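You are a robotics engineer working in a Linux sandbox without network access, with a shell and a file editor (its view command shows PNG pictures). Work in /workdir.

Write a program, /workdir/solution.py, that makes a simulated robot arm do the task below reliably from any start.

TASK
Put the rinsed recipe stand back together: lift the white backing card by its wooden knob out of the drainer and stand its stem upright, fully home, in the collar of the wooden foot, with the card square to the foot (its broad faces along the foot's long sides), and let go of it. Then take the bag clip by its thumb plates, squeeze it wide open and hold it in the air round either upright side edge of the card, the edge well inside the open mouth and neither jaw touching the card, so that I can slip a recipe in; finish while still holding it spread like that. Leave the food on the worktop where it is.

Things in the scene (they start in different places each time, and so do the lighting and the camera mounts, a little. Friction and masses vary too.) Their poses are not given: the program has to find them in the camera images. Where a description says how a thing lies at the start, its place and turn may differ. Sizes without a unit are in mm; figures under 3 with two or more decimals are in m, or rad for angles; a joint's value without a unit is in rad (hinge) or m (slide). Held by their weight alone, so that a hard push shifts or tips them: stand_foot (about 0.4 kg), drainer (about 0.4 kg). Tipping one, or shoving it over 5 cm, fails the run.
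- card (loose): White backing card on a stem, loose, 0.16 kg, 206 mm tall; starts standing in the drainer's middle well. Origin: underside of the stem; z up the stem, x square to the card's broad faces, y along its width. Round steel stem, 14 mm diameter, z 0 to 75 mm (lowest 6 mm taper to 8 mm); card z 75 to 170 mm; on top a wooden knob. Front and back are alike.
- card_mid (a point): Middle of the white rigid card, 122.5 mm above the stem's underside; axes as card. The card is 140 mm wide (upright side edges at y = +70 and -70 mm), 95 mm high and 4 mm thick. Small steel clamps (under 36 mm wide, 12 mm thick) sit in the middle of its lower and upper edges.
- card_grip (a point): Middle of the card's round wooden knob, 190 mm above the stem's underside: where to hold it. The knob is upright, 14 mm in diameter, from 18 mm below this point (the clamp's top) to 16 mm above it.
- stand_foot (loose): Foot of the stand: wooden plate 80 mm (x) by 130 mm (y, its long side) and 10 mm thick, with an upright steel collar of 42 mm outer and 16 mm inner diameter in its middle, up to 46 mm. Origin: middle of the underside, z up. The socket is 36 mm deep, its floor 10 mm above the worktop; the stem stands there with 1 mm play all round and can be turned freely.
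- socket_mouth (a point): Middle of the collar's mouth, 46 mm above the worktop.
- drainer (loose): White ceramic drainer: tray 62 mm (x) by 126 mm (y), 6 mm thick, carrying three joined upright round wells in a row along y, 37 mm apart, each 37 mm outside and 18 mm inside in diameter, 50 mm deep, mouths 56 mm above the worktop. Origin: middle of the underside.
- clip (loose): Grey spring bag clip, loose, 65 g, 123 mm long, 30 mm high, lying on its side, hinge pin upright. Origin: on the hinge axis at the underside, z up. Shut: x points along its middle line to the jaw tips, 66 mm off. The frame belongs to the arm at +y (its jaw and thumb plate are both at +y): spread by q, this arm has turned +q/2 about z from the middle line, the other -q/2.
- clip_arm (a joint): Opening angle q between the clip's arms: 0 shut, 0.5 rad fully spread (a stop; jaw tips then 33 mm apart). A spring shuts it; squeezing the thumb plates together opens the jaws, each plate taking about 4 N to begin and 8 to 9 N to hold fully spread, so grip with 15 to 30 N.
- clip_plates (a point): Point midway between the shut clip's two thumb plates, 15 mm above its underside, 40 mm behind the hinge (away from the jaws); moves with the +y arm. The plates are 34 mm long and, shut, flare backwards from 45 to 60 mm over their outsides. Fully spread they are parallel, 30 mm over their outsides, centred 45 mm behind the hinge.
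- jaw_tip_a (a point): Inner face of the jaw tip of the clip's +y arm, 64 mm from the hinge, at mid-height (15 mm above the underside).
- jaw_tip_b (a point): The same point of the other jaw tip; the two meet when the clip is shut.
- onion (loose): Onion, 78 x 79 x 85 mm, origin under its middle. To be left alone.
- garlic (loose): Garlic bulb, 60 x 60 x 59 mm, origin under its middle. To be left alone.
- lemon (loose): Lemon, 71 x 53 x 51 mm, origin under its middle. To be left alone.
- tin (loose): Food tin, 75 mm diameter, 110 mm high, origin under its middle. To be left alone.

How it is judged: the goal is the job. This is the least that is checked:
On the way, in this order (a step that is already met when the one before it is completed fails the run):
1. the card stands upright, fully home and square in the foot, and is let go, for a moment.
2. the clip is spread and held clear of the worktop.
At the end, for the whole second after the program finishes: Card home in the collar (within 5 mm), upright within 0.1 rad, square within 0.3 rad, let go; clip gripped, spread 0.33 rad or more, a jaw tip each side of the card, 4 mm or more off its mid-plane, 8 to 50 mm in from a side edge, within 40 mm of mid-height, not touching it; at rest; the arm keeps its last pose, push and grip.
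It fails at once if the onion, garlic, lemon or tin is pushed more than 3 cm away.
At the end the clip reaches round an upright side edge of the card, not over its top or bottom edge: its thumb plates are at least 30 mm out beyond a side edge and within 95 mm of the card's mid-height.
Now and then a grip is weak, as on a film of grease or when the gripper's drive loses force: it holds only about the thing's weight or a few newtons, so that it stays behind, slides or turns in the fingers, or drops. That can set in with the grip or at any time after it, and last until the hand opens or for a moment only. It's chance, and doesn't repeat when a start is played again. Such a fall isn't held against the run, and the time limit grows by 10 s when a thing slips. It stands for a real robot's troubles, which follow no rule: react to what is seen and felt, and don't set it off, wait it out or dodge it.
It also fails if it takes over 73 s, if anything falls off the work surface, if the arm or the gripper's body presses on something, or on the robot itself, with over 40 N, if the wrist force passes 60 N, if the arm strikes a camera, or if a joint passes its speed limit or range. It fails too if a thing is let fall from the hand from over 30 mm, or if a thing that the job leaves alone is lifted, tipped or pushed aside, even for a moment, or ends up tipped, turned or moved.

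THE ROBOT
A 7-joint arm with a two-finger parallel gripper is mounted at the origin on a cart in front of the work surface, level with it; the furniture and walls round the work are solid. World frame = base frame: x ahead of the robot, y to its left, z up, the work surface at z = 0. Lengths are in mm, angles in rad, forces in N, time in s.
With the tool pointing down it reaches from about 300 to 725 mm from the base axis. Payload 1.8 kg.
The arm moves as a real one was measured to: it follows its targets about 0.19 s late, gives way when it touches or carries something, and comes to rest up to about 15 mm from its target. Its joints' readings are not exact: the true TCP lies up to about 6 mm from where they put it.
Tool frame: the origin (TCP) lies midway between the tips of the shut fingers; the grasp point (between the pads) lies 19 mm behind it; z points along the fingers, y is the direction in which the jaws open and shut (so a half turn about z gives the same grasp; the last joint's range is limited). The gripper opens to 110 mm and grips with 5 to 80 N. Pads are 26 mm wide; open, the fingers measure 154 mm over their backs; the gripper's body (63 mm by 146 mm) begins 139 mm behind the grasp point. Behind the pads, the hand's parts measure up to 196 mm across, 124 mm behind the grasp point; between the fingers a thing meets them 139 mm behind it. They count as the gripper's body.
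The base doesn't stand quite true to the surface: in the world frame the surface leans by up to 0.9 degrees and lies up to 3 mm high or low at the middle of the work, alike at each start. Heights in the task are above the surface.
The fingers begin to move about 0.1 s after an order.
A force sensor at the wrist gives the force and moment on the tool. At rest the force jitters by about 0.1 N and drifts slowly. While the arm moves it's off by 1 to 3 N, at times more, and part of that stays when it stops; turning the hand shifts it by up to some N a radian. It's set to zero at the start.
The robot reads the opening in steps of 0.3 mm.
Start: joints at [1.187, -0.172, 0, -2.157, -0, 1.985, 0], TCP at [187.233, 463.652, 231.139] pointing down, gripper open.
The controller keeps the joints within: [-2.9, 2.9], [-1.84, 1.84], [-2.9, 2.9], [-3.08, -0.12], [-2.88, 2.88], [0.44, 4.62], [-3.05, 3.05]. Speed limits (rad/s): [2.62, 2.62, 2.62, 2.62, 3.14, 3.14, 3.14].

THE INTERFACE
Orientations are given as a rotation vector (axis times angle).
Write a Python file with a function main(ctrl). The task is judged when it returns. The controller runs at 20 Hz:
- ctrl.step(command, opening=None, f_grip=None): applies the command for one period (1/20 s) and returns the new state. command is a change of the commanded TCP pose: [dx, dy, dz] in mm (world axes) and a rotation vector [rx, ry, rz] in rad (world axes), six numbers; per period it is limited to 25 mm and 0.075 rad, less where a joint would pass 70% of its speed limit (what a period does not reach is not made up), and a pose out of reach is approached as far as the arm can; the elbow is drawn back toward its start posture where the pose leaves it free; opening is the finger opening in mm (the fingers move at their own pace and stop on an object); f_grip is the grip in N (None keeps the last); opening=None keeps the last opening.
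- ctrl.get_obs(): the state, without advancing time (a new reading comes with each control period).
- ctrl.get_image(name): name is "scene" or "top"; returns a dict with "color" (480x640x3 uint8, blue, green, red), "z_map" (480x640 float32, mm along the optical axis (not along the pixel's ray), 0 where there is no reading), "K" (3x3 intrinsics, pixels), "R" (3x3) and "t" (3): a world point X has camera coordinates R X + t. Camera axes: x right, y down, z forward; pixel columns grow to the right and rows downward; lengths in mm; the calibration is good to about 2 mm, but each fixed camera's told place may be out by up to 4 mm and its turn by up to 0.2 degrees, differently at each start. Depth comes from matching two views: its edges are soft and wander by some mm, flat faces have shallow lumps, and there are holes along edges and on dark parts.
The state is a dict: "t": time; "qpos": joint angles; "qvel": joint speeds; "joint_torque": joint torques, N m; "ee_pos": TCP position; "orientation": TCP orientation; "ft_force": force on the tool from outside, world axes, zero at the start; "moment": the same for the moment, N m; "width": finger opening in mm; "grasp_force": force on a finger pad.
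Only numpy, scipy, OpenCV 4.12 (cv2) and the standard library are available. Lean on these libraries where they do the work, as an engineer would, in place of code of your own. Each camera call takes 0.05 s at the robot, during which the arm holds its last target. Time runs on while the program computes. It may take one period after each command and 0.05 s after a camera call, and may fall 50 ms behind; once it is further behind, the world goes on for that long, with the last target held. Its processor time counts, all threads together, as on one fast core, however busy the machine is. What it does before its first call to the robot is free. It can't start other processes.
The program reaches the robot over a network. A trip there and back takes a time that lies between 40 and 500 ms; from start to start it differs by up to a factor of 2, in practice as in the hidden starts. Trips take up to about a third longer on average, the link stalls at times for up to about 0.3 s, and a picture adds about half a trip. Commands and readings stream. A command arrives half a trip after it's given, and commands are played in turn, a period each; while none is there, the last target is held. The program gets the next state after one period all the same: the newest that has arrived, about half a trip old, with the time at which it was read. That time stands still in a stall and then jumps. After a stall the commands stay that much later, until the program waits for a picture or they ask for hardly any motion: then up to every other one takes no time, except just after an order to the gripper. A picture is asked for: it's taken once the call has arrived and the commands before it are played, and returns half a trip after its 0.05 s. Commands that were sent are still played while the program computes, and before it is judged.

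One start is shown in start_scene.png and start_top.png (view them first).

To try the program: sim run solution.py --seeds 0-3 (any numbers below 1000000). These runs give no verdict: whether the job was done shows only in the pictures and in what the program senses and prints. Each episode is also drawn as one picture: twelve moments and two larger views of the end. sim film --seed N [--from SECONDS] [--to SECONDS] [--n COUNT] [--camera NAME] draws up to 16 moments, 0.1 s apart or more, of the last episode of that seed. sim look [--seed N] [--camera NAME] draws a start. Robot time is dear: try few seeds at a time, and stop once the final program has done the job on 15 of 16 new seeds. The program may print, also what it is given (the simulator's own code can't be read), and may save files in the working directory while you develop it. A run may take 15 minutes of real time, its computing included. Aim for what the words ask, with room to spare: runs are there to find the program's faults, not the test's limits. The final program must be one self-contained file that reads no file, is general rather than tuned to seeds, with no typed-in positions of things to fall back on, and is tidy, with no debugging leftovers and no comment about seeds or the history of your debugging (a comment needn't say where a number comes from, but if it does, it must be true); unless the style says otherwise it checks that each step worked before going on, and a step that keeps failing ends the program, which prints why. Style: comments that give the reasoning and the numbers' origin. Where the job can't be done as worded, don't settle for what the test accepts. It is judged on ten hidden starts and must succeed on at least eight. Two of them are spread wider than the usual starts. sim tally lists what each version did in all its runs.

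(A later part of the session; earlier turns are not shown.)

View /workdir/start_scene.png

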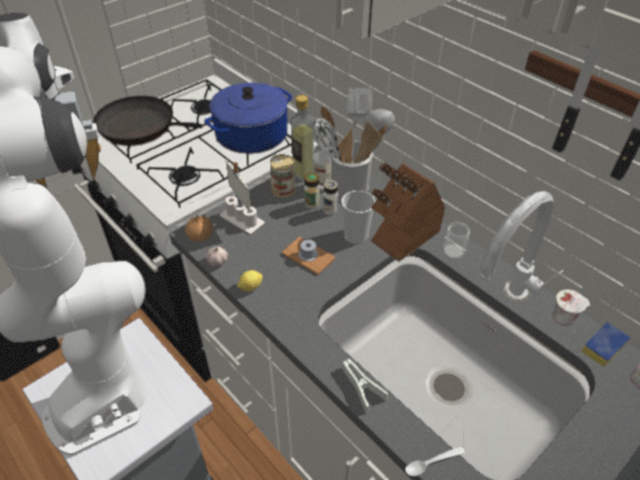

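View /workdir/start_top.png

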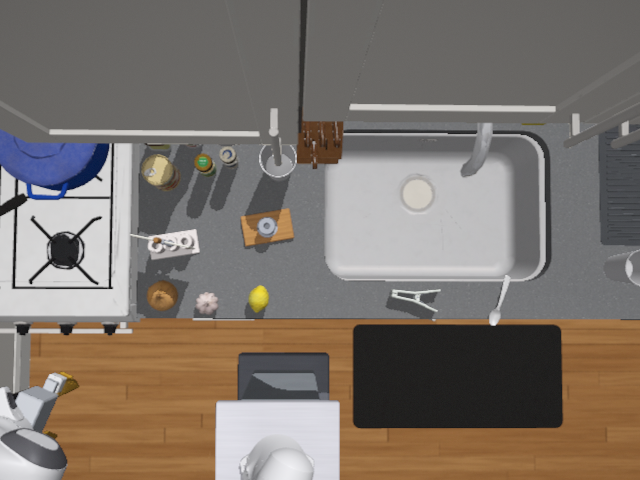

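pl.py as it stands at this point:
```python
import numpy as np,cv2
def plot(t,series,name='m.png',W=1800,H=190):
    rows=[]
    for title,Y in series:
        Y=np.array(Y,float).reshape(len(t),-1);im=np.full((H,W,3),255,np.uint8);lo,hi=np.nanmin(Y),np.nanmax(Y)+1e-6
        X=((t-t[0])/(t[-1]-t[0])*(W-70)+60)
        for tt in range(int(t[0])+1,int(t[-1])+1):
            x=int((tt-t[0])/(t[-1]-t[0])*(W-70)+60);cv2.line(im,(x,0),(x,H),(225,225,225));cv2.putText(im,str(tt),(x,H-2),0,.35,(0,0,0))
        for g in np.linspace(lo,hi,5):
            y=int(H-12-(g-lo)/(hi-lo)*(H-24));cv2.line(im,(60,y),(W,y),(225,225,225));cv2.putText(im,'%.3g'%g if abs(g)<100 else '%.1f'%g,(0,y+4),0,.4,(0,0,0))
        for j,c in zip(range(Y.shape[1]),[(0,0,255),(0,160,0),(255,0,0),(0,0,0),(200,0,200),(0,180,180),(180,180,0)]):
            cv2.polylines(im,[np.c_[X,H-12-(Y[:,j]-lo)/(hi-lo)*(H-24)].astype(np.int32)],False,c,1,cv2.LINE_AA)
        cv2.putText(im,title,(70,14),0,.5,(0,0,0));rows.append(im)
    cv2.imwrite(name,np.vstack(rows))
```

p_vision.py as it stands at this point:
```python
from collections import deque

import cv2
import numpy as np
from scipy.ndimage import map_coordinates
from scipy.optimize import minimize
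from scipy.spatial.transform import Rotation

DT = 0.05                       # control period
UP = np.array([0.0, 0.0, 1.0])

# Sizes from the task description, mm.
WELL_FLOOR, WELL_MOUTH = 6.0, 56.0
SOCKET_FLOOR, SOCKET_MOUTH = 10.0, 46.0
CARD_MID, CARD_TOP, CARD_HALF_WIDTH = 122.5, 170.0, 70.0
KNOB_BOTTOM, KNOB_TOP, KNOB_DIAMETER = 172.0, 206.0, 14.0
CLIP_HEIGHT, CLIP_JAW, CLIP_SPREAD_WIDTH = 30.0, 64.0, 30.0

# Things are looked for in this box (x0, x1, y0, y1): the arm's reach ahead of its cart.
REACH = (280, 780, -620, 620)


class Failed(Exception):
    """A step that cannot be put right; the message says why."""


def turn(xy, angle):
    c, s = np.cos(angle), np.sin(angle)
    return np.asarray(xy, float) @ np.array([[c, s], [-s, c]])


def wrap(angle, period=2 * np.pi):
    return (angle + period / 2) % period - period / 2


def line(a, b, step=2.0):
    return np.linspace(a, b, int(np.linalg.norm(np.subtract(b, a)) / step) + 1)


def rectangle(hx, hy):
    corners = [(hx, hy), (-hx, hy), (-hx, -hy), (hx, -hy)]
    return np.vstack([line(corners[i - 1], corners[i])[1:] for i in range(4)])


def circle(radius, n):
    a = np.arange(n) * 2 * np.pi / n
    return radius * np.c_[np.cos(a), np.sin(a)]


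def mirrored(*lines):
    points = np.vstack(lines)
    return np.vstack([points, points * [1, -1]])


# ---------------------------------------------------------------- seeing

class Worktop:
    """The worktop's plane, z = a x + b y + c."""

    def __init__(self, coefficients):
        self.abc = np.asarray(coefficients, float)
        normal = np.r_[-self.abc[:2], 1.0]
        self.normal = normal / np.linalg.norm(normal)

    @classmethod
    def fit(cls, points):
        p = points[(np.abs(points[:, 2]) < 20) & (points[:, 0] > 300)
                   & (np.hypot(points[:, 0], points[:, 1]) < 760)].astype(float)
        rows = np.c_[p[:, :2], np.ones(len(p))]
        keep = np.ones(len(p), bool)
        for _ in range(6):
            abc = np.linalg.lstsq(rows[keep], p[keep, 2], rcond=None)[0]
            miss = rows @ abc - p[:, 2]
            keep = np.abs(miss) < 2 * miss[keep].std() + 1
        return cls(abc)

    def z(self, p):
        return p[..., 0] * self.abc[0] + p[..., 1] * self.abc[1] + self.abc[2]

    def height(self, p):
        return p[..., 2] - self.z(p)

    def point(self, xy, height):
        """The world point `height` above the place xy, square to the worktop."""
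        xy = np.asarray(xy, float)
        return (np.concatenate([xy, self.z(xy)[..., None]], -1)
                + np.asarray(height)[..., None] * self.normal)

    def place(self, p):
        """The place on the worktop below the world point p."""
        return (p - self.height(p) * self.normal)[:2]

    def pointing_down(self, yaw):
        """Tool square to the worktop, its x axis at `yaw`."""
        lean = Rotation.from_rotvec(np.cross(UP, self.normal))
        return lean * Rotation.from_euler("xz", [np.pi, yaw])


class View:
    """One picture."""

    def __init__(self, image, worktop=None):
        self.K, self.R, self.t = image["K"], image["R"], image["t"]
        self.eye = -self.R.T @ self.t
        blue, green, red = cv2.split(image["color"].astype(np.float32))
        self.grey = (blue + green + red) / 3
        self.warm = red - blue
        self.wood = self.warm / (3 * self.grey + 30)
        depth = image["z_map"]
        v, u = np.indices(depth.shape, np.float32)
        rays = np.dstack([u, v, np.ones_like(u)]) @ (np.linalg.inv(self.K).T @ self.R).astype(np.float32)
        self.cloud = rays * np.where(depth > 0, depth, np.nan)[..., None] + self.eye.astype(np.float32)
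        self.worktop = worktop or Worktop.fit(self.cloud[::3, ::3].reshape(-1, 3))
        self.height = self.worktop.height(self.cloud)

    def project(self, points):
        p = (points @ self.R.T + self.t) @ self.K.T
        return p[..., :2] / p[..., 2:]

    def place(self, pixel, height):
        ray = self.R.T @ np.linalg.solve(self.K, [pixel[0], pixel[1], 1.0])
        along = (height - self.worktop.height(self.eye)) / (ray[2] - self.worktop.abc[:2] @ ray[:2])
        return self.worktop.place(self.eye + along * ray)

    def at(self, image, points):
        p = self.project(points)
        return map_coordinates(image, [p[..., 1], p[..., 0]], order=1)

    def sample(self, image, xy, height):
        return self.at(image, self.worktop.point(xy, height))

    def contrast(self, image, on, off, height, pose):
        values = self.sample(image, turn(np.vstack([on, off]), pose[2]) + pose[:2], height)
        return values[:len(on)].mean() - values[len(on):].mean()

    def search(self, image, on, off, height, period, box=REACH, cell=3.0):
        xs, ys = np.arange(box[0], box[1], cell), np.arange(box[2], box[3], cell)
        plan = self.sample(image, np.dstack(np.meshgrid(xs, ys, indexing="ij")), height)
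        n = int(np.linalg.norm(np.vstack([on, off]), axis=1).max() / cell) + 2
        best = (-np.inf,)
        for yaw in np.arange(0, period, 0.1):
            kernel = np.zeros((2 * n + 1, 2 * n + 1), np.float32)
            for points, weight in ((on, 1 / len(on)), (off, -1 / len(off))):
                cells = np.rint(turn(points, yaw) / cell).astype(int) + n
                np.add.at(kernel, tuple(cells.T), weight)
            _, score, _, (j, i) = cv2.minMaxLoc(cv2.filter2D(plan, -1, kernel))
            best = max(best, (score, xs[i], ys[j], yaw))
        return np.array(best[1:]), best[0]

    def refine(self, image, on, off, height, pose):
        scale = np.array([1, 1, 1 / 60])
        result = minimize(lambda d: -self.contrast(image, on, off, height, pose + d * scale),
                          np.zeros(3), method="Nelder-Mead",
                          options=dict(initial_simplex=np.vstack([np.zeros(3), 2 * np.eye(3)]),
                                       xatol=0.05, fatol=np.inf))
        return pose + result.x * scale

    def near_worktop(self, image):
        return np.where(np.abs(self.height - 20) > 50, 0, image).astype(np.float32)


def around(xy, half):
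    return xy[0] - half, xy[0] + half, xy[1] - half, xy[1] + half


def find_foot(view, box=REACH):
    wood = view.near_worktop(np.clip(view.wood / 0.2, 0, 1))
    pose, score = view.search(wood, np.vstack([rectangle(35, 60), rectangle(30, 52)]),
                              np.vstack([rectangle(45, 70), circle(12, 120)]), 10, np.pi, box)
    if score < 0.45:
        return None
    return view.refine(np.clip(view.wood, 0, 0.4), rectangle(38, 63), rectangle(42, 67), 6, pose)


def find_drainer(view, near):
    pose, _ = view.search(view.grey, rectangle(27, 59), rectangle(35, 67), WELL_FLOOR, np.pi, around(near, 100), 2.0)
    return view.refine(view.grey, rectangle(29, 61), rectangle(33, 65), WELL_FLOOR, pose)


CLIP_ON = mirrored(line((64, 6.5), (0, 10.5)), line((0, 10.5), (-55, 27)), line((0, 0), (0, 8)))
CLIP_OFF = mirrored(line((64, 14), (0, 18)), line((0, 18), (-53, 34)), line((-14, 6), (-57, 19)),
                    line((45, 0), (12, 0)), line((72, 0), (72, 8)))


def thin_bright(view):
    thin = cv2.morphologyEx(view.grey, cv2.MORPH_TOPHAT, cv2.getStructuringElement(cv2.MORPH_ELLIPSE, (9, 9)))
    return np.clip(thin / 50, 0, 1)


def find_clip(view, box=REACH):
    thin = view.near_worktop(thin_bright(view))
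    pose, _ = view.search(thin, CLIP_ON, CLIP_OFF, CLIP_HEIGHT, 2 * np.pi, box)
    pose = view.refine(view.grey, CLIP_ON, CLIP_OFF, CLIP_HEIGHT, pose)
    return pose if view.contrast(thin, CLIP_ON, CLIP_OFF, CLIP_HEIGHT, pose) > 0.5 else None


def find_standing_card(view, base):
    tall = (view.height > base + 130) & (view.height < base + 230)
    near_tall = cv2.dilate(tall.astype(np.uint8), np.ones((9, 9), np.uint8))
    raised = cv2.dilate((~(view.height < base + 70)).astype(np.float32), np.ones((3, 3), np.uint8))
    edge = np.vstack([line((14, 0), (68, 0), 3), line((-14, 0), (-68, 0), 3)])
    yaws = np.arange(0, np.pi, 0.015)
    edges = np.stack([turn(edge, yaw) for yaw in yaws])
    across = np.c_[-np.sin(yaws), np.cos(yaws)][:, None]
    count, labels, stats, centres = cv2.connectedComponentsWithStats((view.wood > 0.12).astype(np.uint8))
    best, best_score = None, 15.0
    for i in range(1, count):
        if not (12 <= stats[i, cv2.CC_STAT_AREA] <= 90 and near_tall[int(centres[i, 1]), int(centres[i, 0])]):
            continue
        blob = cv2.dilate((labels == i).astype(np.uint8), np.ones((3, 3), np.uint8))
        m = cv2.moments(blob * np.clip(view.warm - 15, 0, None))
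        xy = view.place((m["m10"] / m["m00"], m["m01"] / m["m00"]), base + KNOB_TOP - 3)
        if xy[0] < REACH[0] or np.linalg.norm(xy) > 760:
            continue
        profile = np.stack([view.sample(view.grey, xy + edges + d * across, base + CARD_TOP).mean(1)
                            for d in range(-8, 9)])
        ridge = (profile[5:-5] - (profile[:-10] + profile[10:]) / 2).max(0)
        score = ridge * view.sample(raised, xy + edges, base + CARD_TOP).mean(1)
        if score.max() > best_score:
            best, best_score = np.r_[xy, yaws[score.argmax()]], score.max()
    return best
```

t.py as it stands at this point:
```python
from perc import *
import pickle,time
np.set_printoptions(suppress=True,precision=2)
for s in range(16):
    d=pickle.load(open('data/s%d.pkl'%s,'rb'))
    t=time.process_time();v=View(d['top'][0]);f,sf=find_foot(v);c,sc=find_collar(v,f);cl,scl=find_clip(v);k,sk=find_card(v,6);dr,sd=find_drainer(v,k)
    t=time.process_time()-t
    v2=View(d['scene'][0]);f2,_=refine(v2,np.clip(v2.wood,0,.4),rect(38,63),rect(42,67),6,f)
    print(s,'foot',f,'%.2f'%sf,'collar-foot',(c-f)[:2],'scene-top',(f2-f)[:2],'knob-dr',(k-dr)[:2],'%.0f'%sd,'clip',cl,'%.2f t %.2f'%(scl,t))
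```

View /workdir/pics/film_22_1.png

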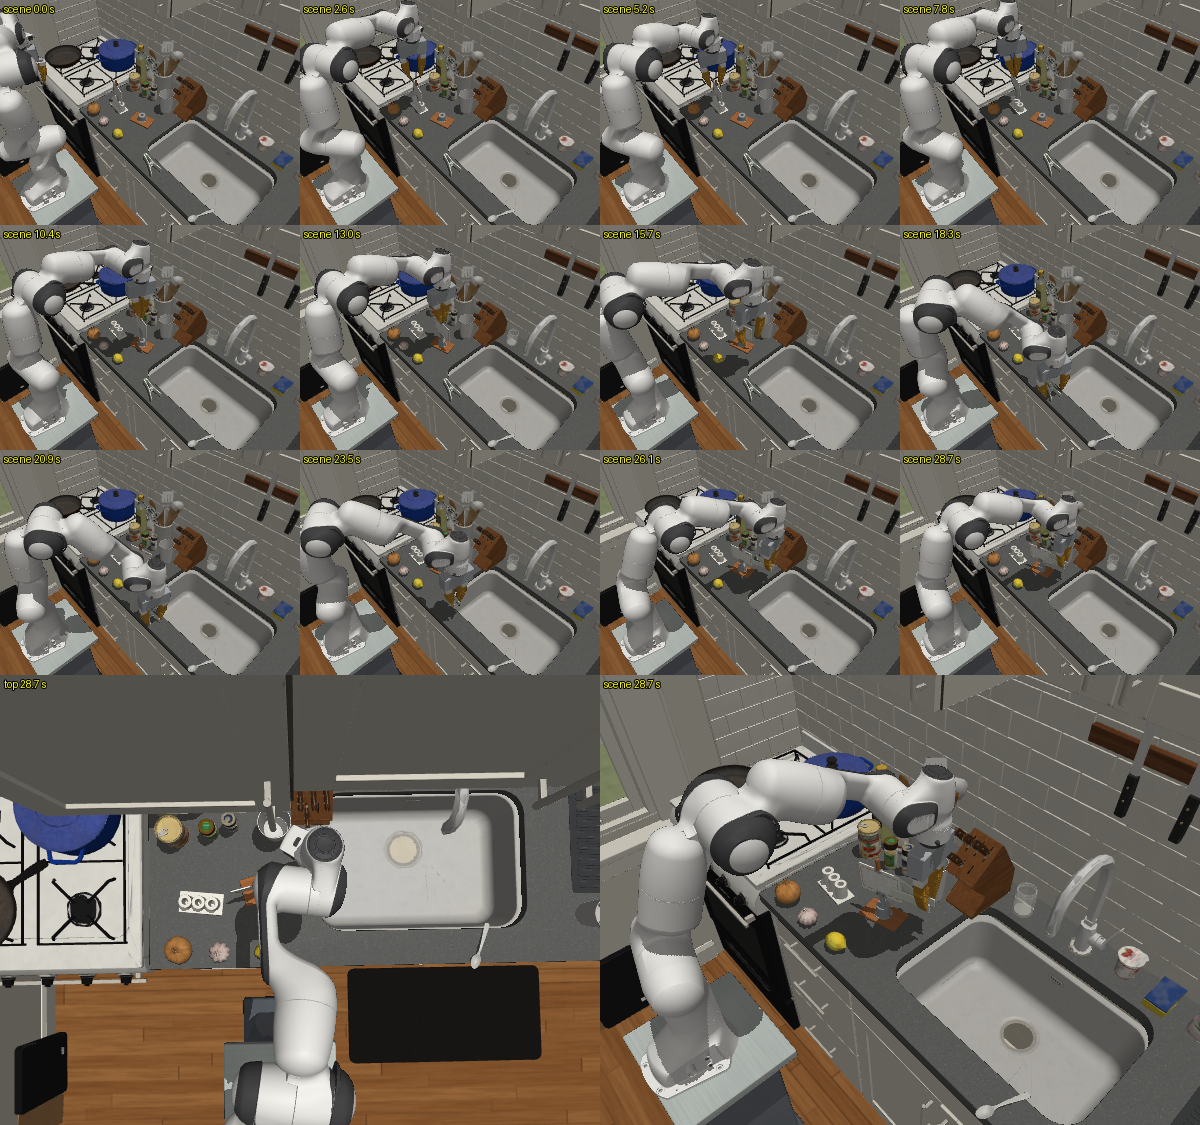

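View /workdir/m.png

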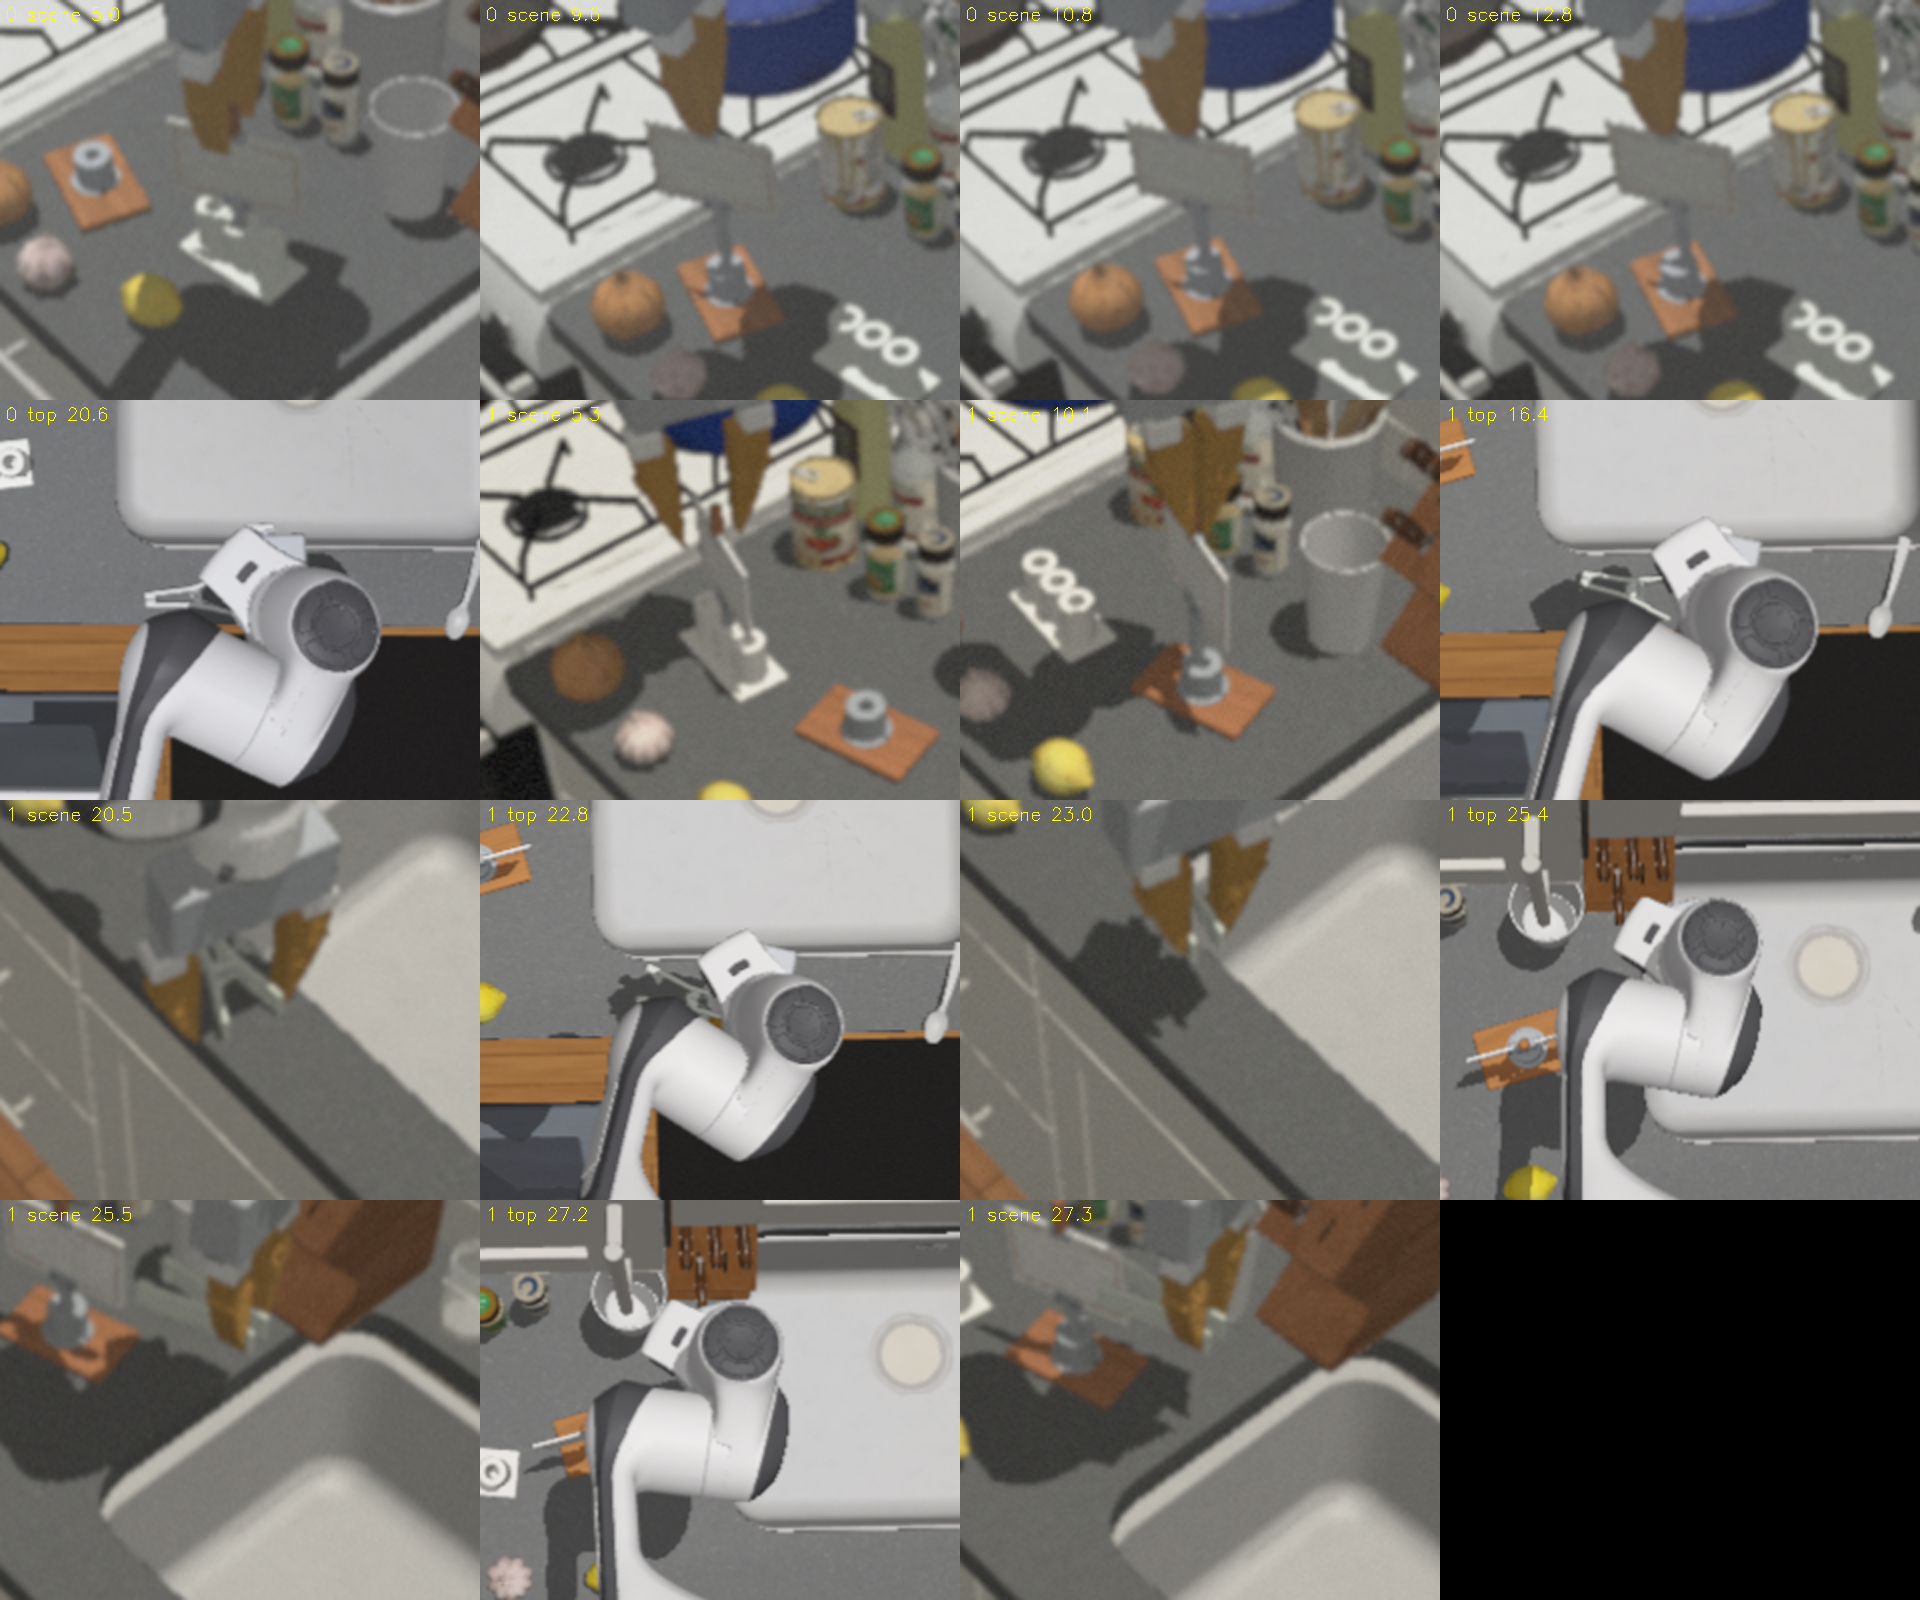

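```bash
cd /workdir; cat > sig.py <<'E'
import pickle,sys,numpy as np
from pl import plot
from scipy.spatial.transform import Rotation as Ro
L,I=pickle.load(open('logs/s%s.pkl'%sys.argv[1],'rb'));a,b=float(sys.argv[2]),float(sys.argv[3])
tt=np.array([l[2]['t'] for l in L]);print('gaps',[(round(tt[i],2),round(d,2)) for i,d in enumerate(np.diff(tt)) if abs(d-.05)>.01 and min(abs(tt[i+1]-o['t']) for _,_,o in I)>.3])
L=[l for l in L if a<=l[2]['t']<=b];g=lambda k:np.array([l[2][k] for l in L]);t=g('t')
p=g('ee_pos');tip=p+Ro.from_rotvec(g('orientation')).apply([0,0,173])
plot(t,[('tcp xy',(p-p[0])[:,:2]),('tip xy',(tip-tip[0])[:,:2]),('z',p[:,2]),('F',g('ft_force')-g('ft_force')[0]),('M',g('moment')-g('moment')[0]),('w',g('width')),('gf',g('grasp_force'))],name=sys.argv[4] if len(sys.argv)>4 else 'm.png',H=160,W=1500)
E
python3 sig.py 1 4.6 7.6; python3 sig.py 1 10 14.5 m2.png; python3 sig.py 0 10 18 m3.png
```

View /workdir/m.png

View /workdir/m2.png

View /workdir/m3.png

```text
gaps []
gaps []
gaps []
```

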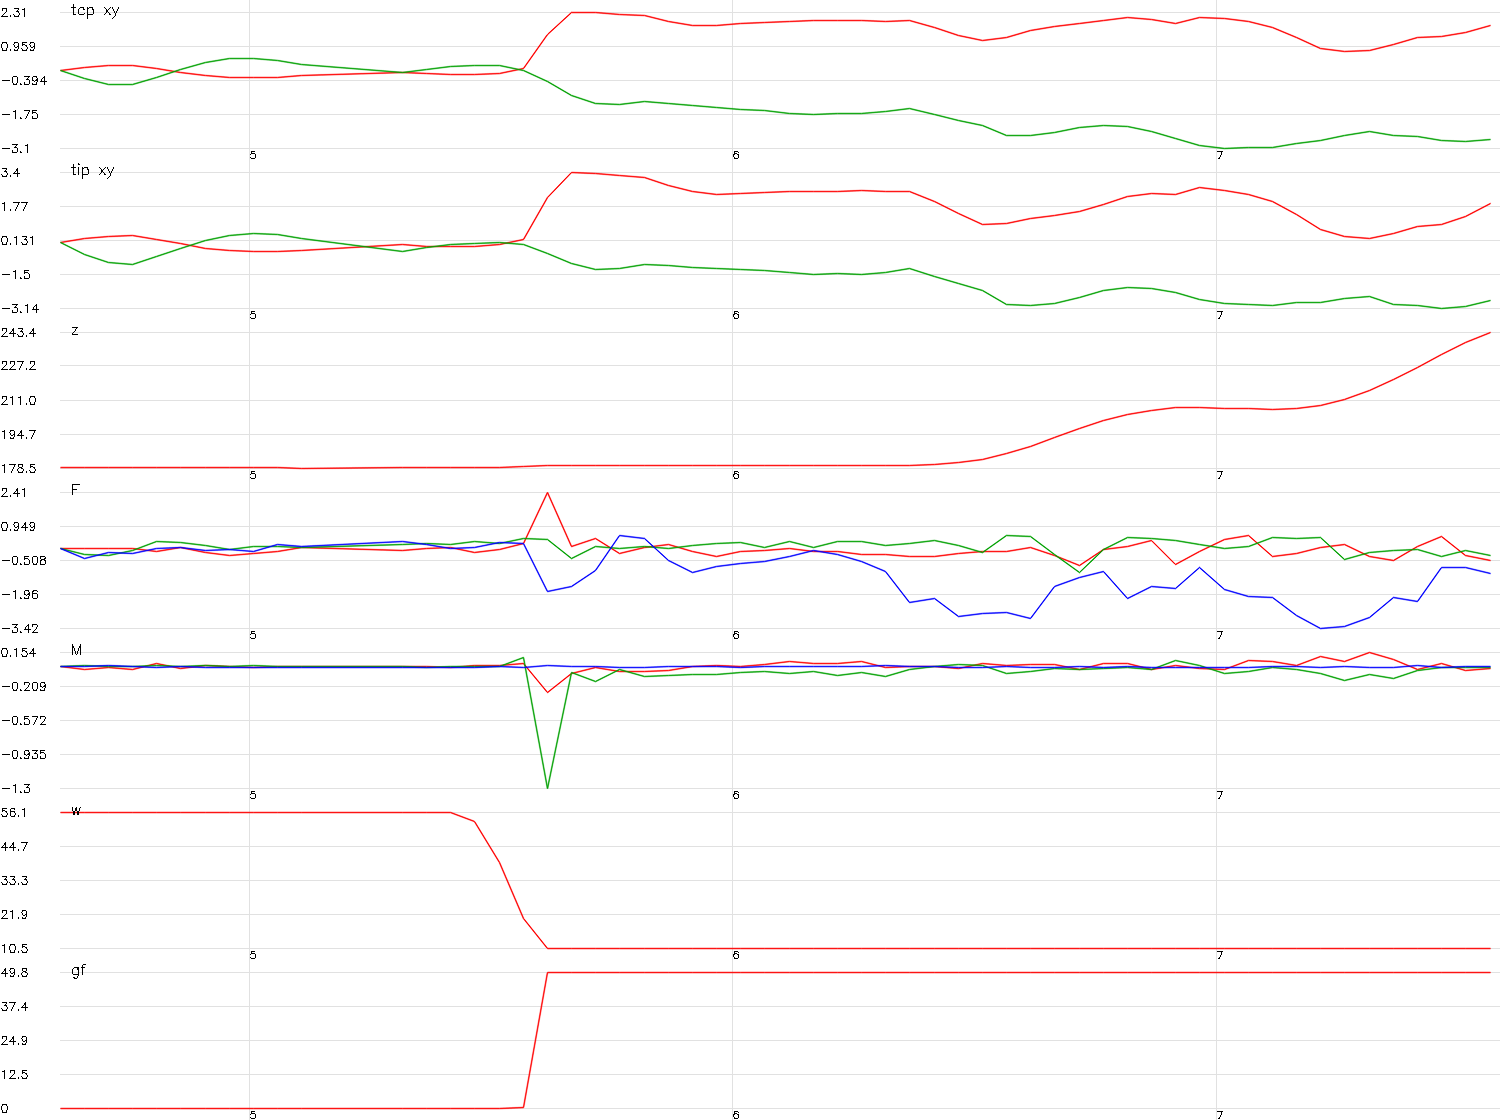

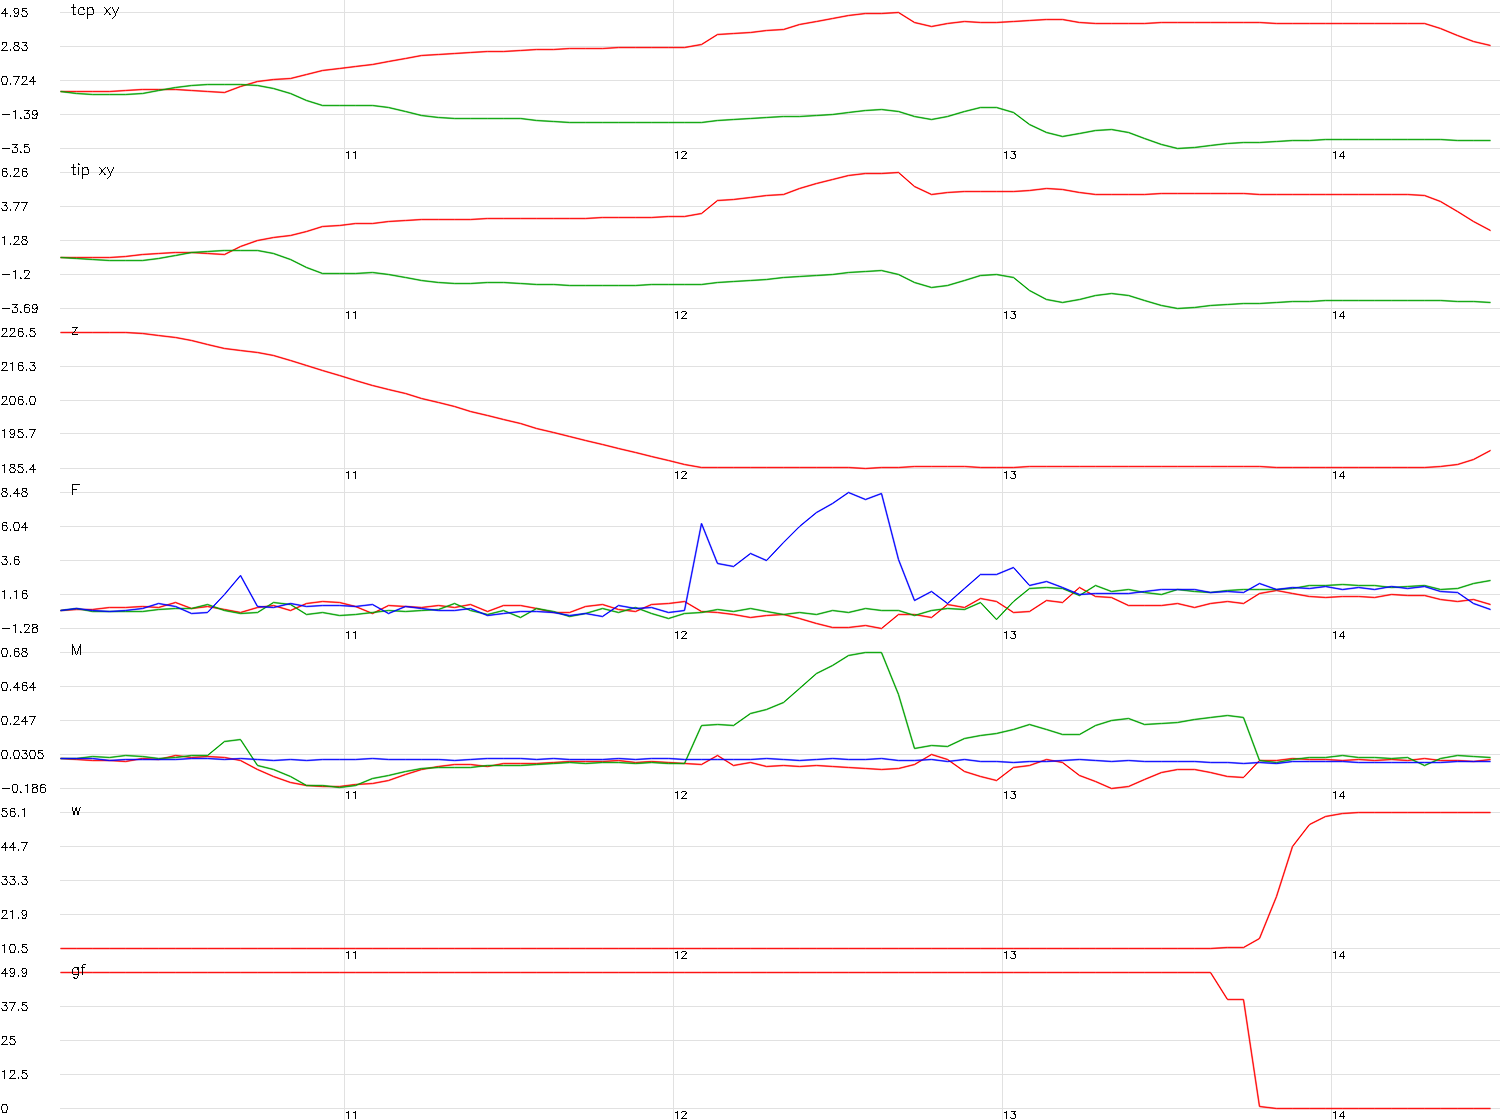

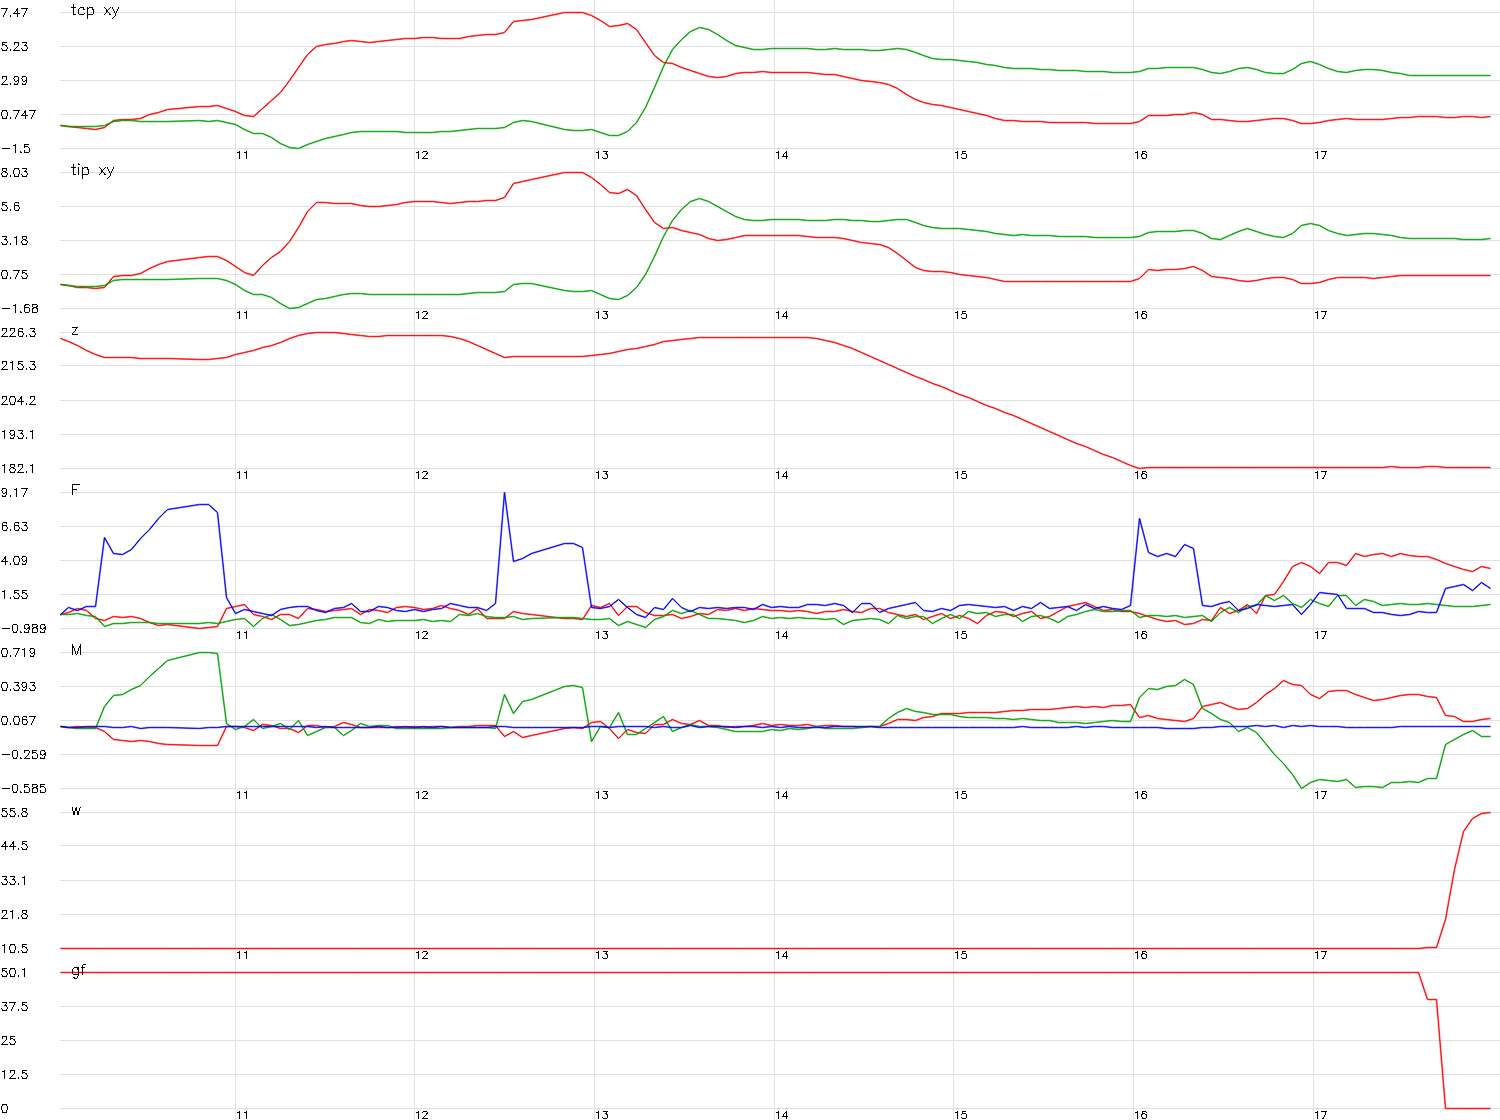

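```bash
cd /workdir; python3 - <<'E'
s=open('p_vision.py').read()
a=s.index("    @classmethod\n    def fit");b=s.index("        rows = np.c_")
s=s[:a]+'''    @classmethod
    def fit(cls, points, grey):
        level = (np.abs(points[:, 2]) < 20) & (points[:, 0] > 300) & (np.abs(points[:, 1]) < 900)
        usual = np.median(grey[level & (np.hypot(points[:, 0], points[:, 1]) < 700)])
        p = points[level & (np.abs(grey - usual) < 0.15 * usual)].astype(float)
'''+s[b:]
s=s.replace("Worktop.fit(self.cloud[::3, ::3].reshape(-1, 3))","Worktop.fit(self.cloud[::2, ::2].reshape(-1, 3), self.grey[::2, ::2].ravel())")
s+='''
CARD_ON = np.vstack([line((20, 0), (68, 0)), line((-20, 0), (-68, 0))])
CARD_OFF = np.vstack([CARD_ON + (0, 5.5), CARD_ON - (0, 5.5)] + [line((e * 73, 0), (e * 81, 0), 0.8) for e in (-1, 1)])


def find_card_in_foot(view, foot):
    height = SOCKET_FLOOR + CARD_TOP
    raised = cv2.dilate((~(view.height < 80)).astype(np.float32), np.ones((3, 3), np.uint8))
    thin = thin_bright(view) * raised
    pose, _ = view.search(thin, CARD_ON, CARD_OFF, height, np.pi, around(foot, 95), 2.0)
    pose = view.refine(view.grey, CARD_ON, CARD_OFF, height, pose)
    score=view.contrast(thin, CARD_ON, CARD_OFF, height, pose)
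    print('cif',score)
    return pose if score > 0.3 else None

'''
open('p_vision.py','w').write(s)
E
cat > t.py <<'E'
from p_vision import *
import pickle,time
np.set_printoptions(suppress=True,precision=2)
for s in range(16):
    d=pickle.load(open('data/s%d.pkl'%s,'rb'))
    a,b=View(d['top'][0]),View(d['scene'][0])
    k=find_standing_card(a,6);dr=find_drainer(a,k)
    print(s,*[np.r_[v.worktop.abc[:2]*57.3,v.worktop.z(np.array([550,100.]))] for v in(a,b)],(k-dr)[:2])
    if s==0:
        P=[]
    for v in (b,):
        p=v.cloud.reshape(-1,3);P.append(p[(p[:,2]>560)&(p[:,0]>600)&(p[:,0]<760)&(p[:,1]>-400)&(p[:,1]<450)])
P=np.vstack(P);im=np.zeros((700,1400),np.float32)
for p in P:
    if p[2]<900: im[int((900-p[2])*2),int((p[0]-600)*2)]+=1;im[int((900-p[2])*2),int(400+450-p[1])]+=p[0]<675
im=cv2.cvtColor(np.clip(im*60,0,255).astype('u1'),cv2.COLOR_GRAY2BGR)
for z in range(600,900,50): cv2.putText(im,'%d-'%z,(330,(900-z)*2+4),0,.4,(0,255,255))
for x in range(600,760,25): cv2.putText(im,'|%d'%x,((x-600)*2,690),0,.4,(0,255,255))
for y in range(-400,450,100): cv2.putText(im,'|%d'%y,(850-y,690),0,.4,(0,255,255))
cv2.imwrite('m.png',im)
for s in (0,1):
    L,I=pickle.load(open('logs/s%s.pkl'%s,'rb'));v=View(I[0][1]);f=find_foot(v);v2=View([i for i in I if i[0]=='top'][1][1],v.worktop);print(f,find_foot(v2,around(f,90)),find_card_in_foot(v2,f))
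E
python3 t.py
```

View /workdir/m.png

```text
0 [-0.01 -0.57  4.78] [ 0.   -0.47  1.71] [-1.05 -0.62]
1 [ 0.11 -0.55 -1.47] [ 0.23 -0.46  0.88] [-0.54 -1.42]
2 [ 0.3  -0.48  5.01] [ 0.34 -0.38  4.71] [ 0.05 -0.13]
3 [-0.06 -0.73  3.58] [ 0.32 -0.75 -6.7 ] [-0.7  -0.94]
4 [ 0.13 -0.58  3.49] [ 0.11 -0.67 -0.24] [-0.26 -0.04]
5 [ 0.15 -0.62 -7.58] [ 0.17 -0.7   0.21] [-0.26 -0.85]
6 [-0.01 -0.61  6.49] [ 0.27 -0.67  0.98] [-1.22  0.32]
7 [ 0.29 -0.6  -0.28] [ 0.25 -0.52  2.2 ] [-0.94 -1.14]
8 [ 0.11 -0.57  5.03] [ 0.4  -0.74 -0.84] [-0.11 -0.54]
9 [ 0.08 -0.56  7.12] [ 0.27 -0.49  4.08] [-1.08 -0.76]
10 [ 0.24 -0.48  3.37] [ 0.13 -0.61  4.05] [-0.14 -0.65]
11 [-0.06 -0.7   0.71] [ 0.07 -0.7  -0.61] [-1.15 -0.56]
12 [ 0.27 -0.51 -1.01] [ 0.28 -0.76 -3.37] [-0.15 -0.77]
13 [ 0.1  -0.61  5.45] [ 0.25 -0.64  5.07] [-0.93 -1.05]
14 [ 0.1  -0.66  2.37] [ 0.21 -0.58 -0.5 ] [-1.14 -1.85]
15 [ 0.13 -0.57 -3.94] [ 0.26 -0.51  0.57] [ 0.05 -0.2 ]
cif 0.84360087
[530.58 248.96   2.85] [528.52 247.89   2.85] [528.58 247.58   1.28]
cif 0.88671756
[591.7   37.73   0.27] [591.73  37.72   0.27] [584.93  32.08   1.82]
```

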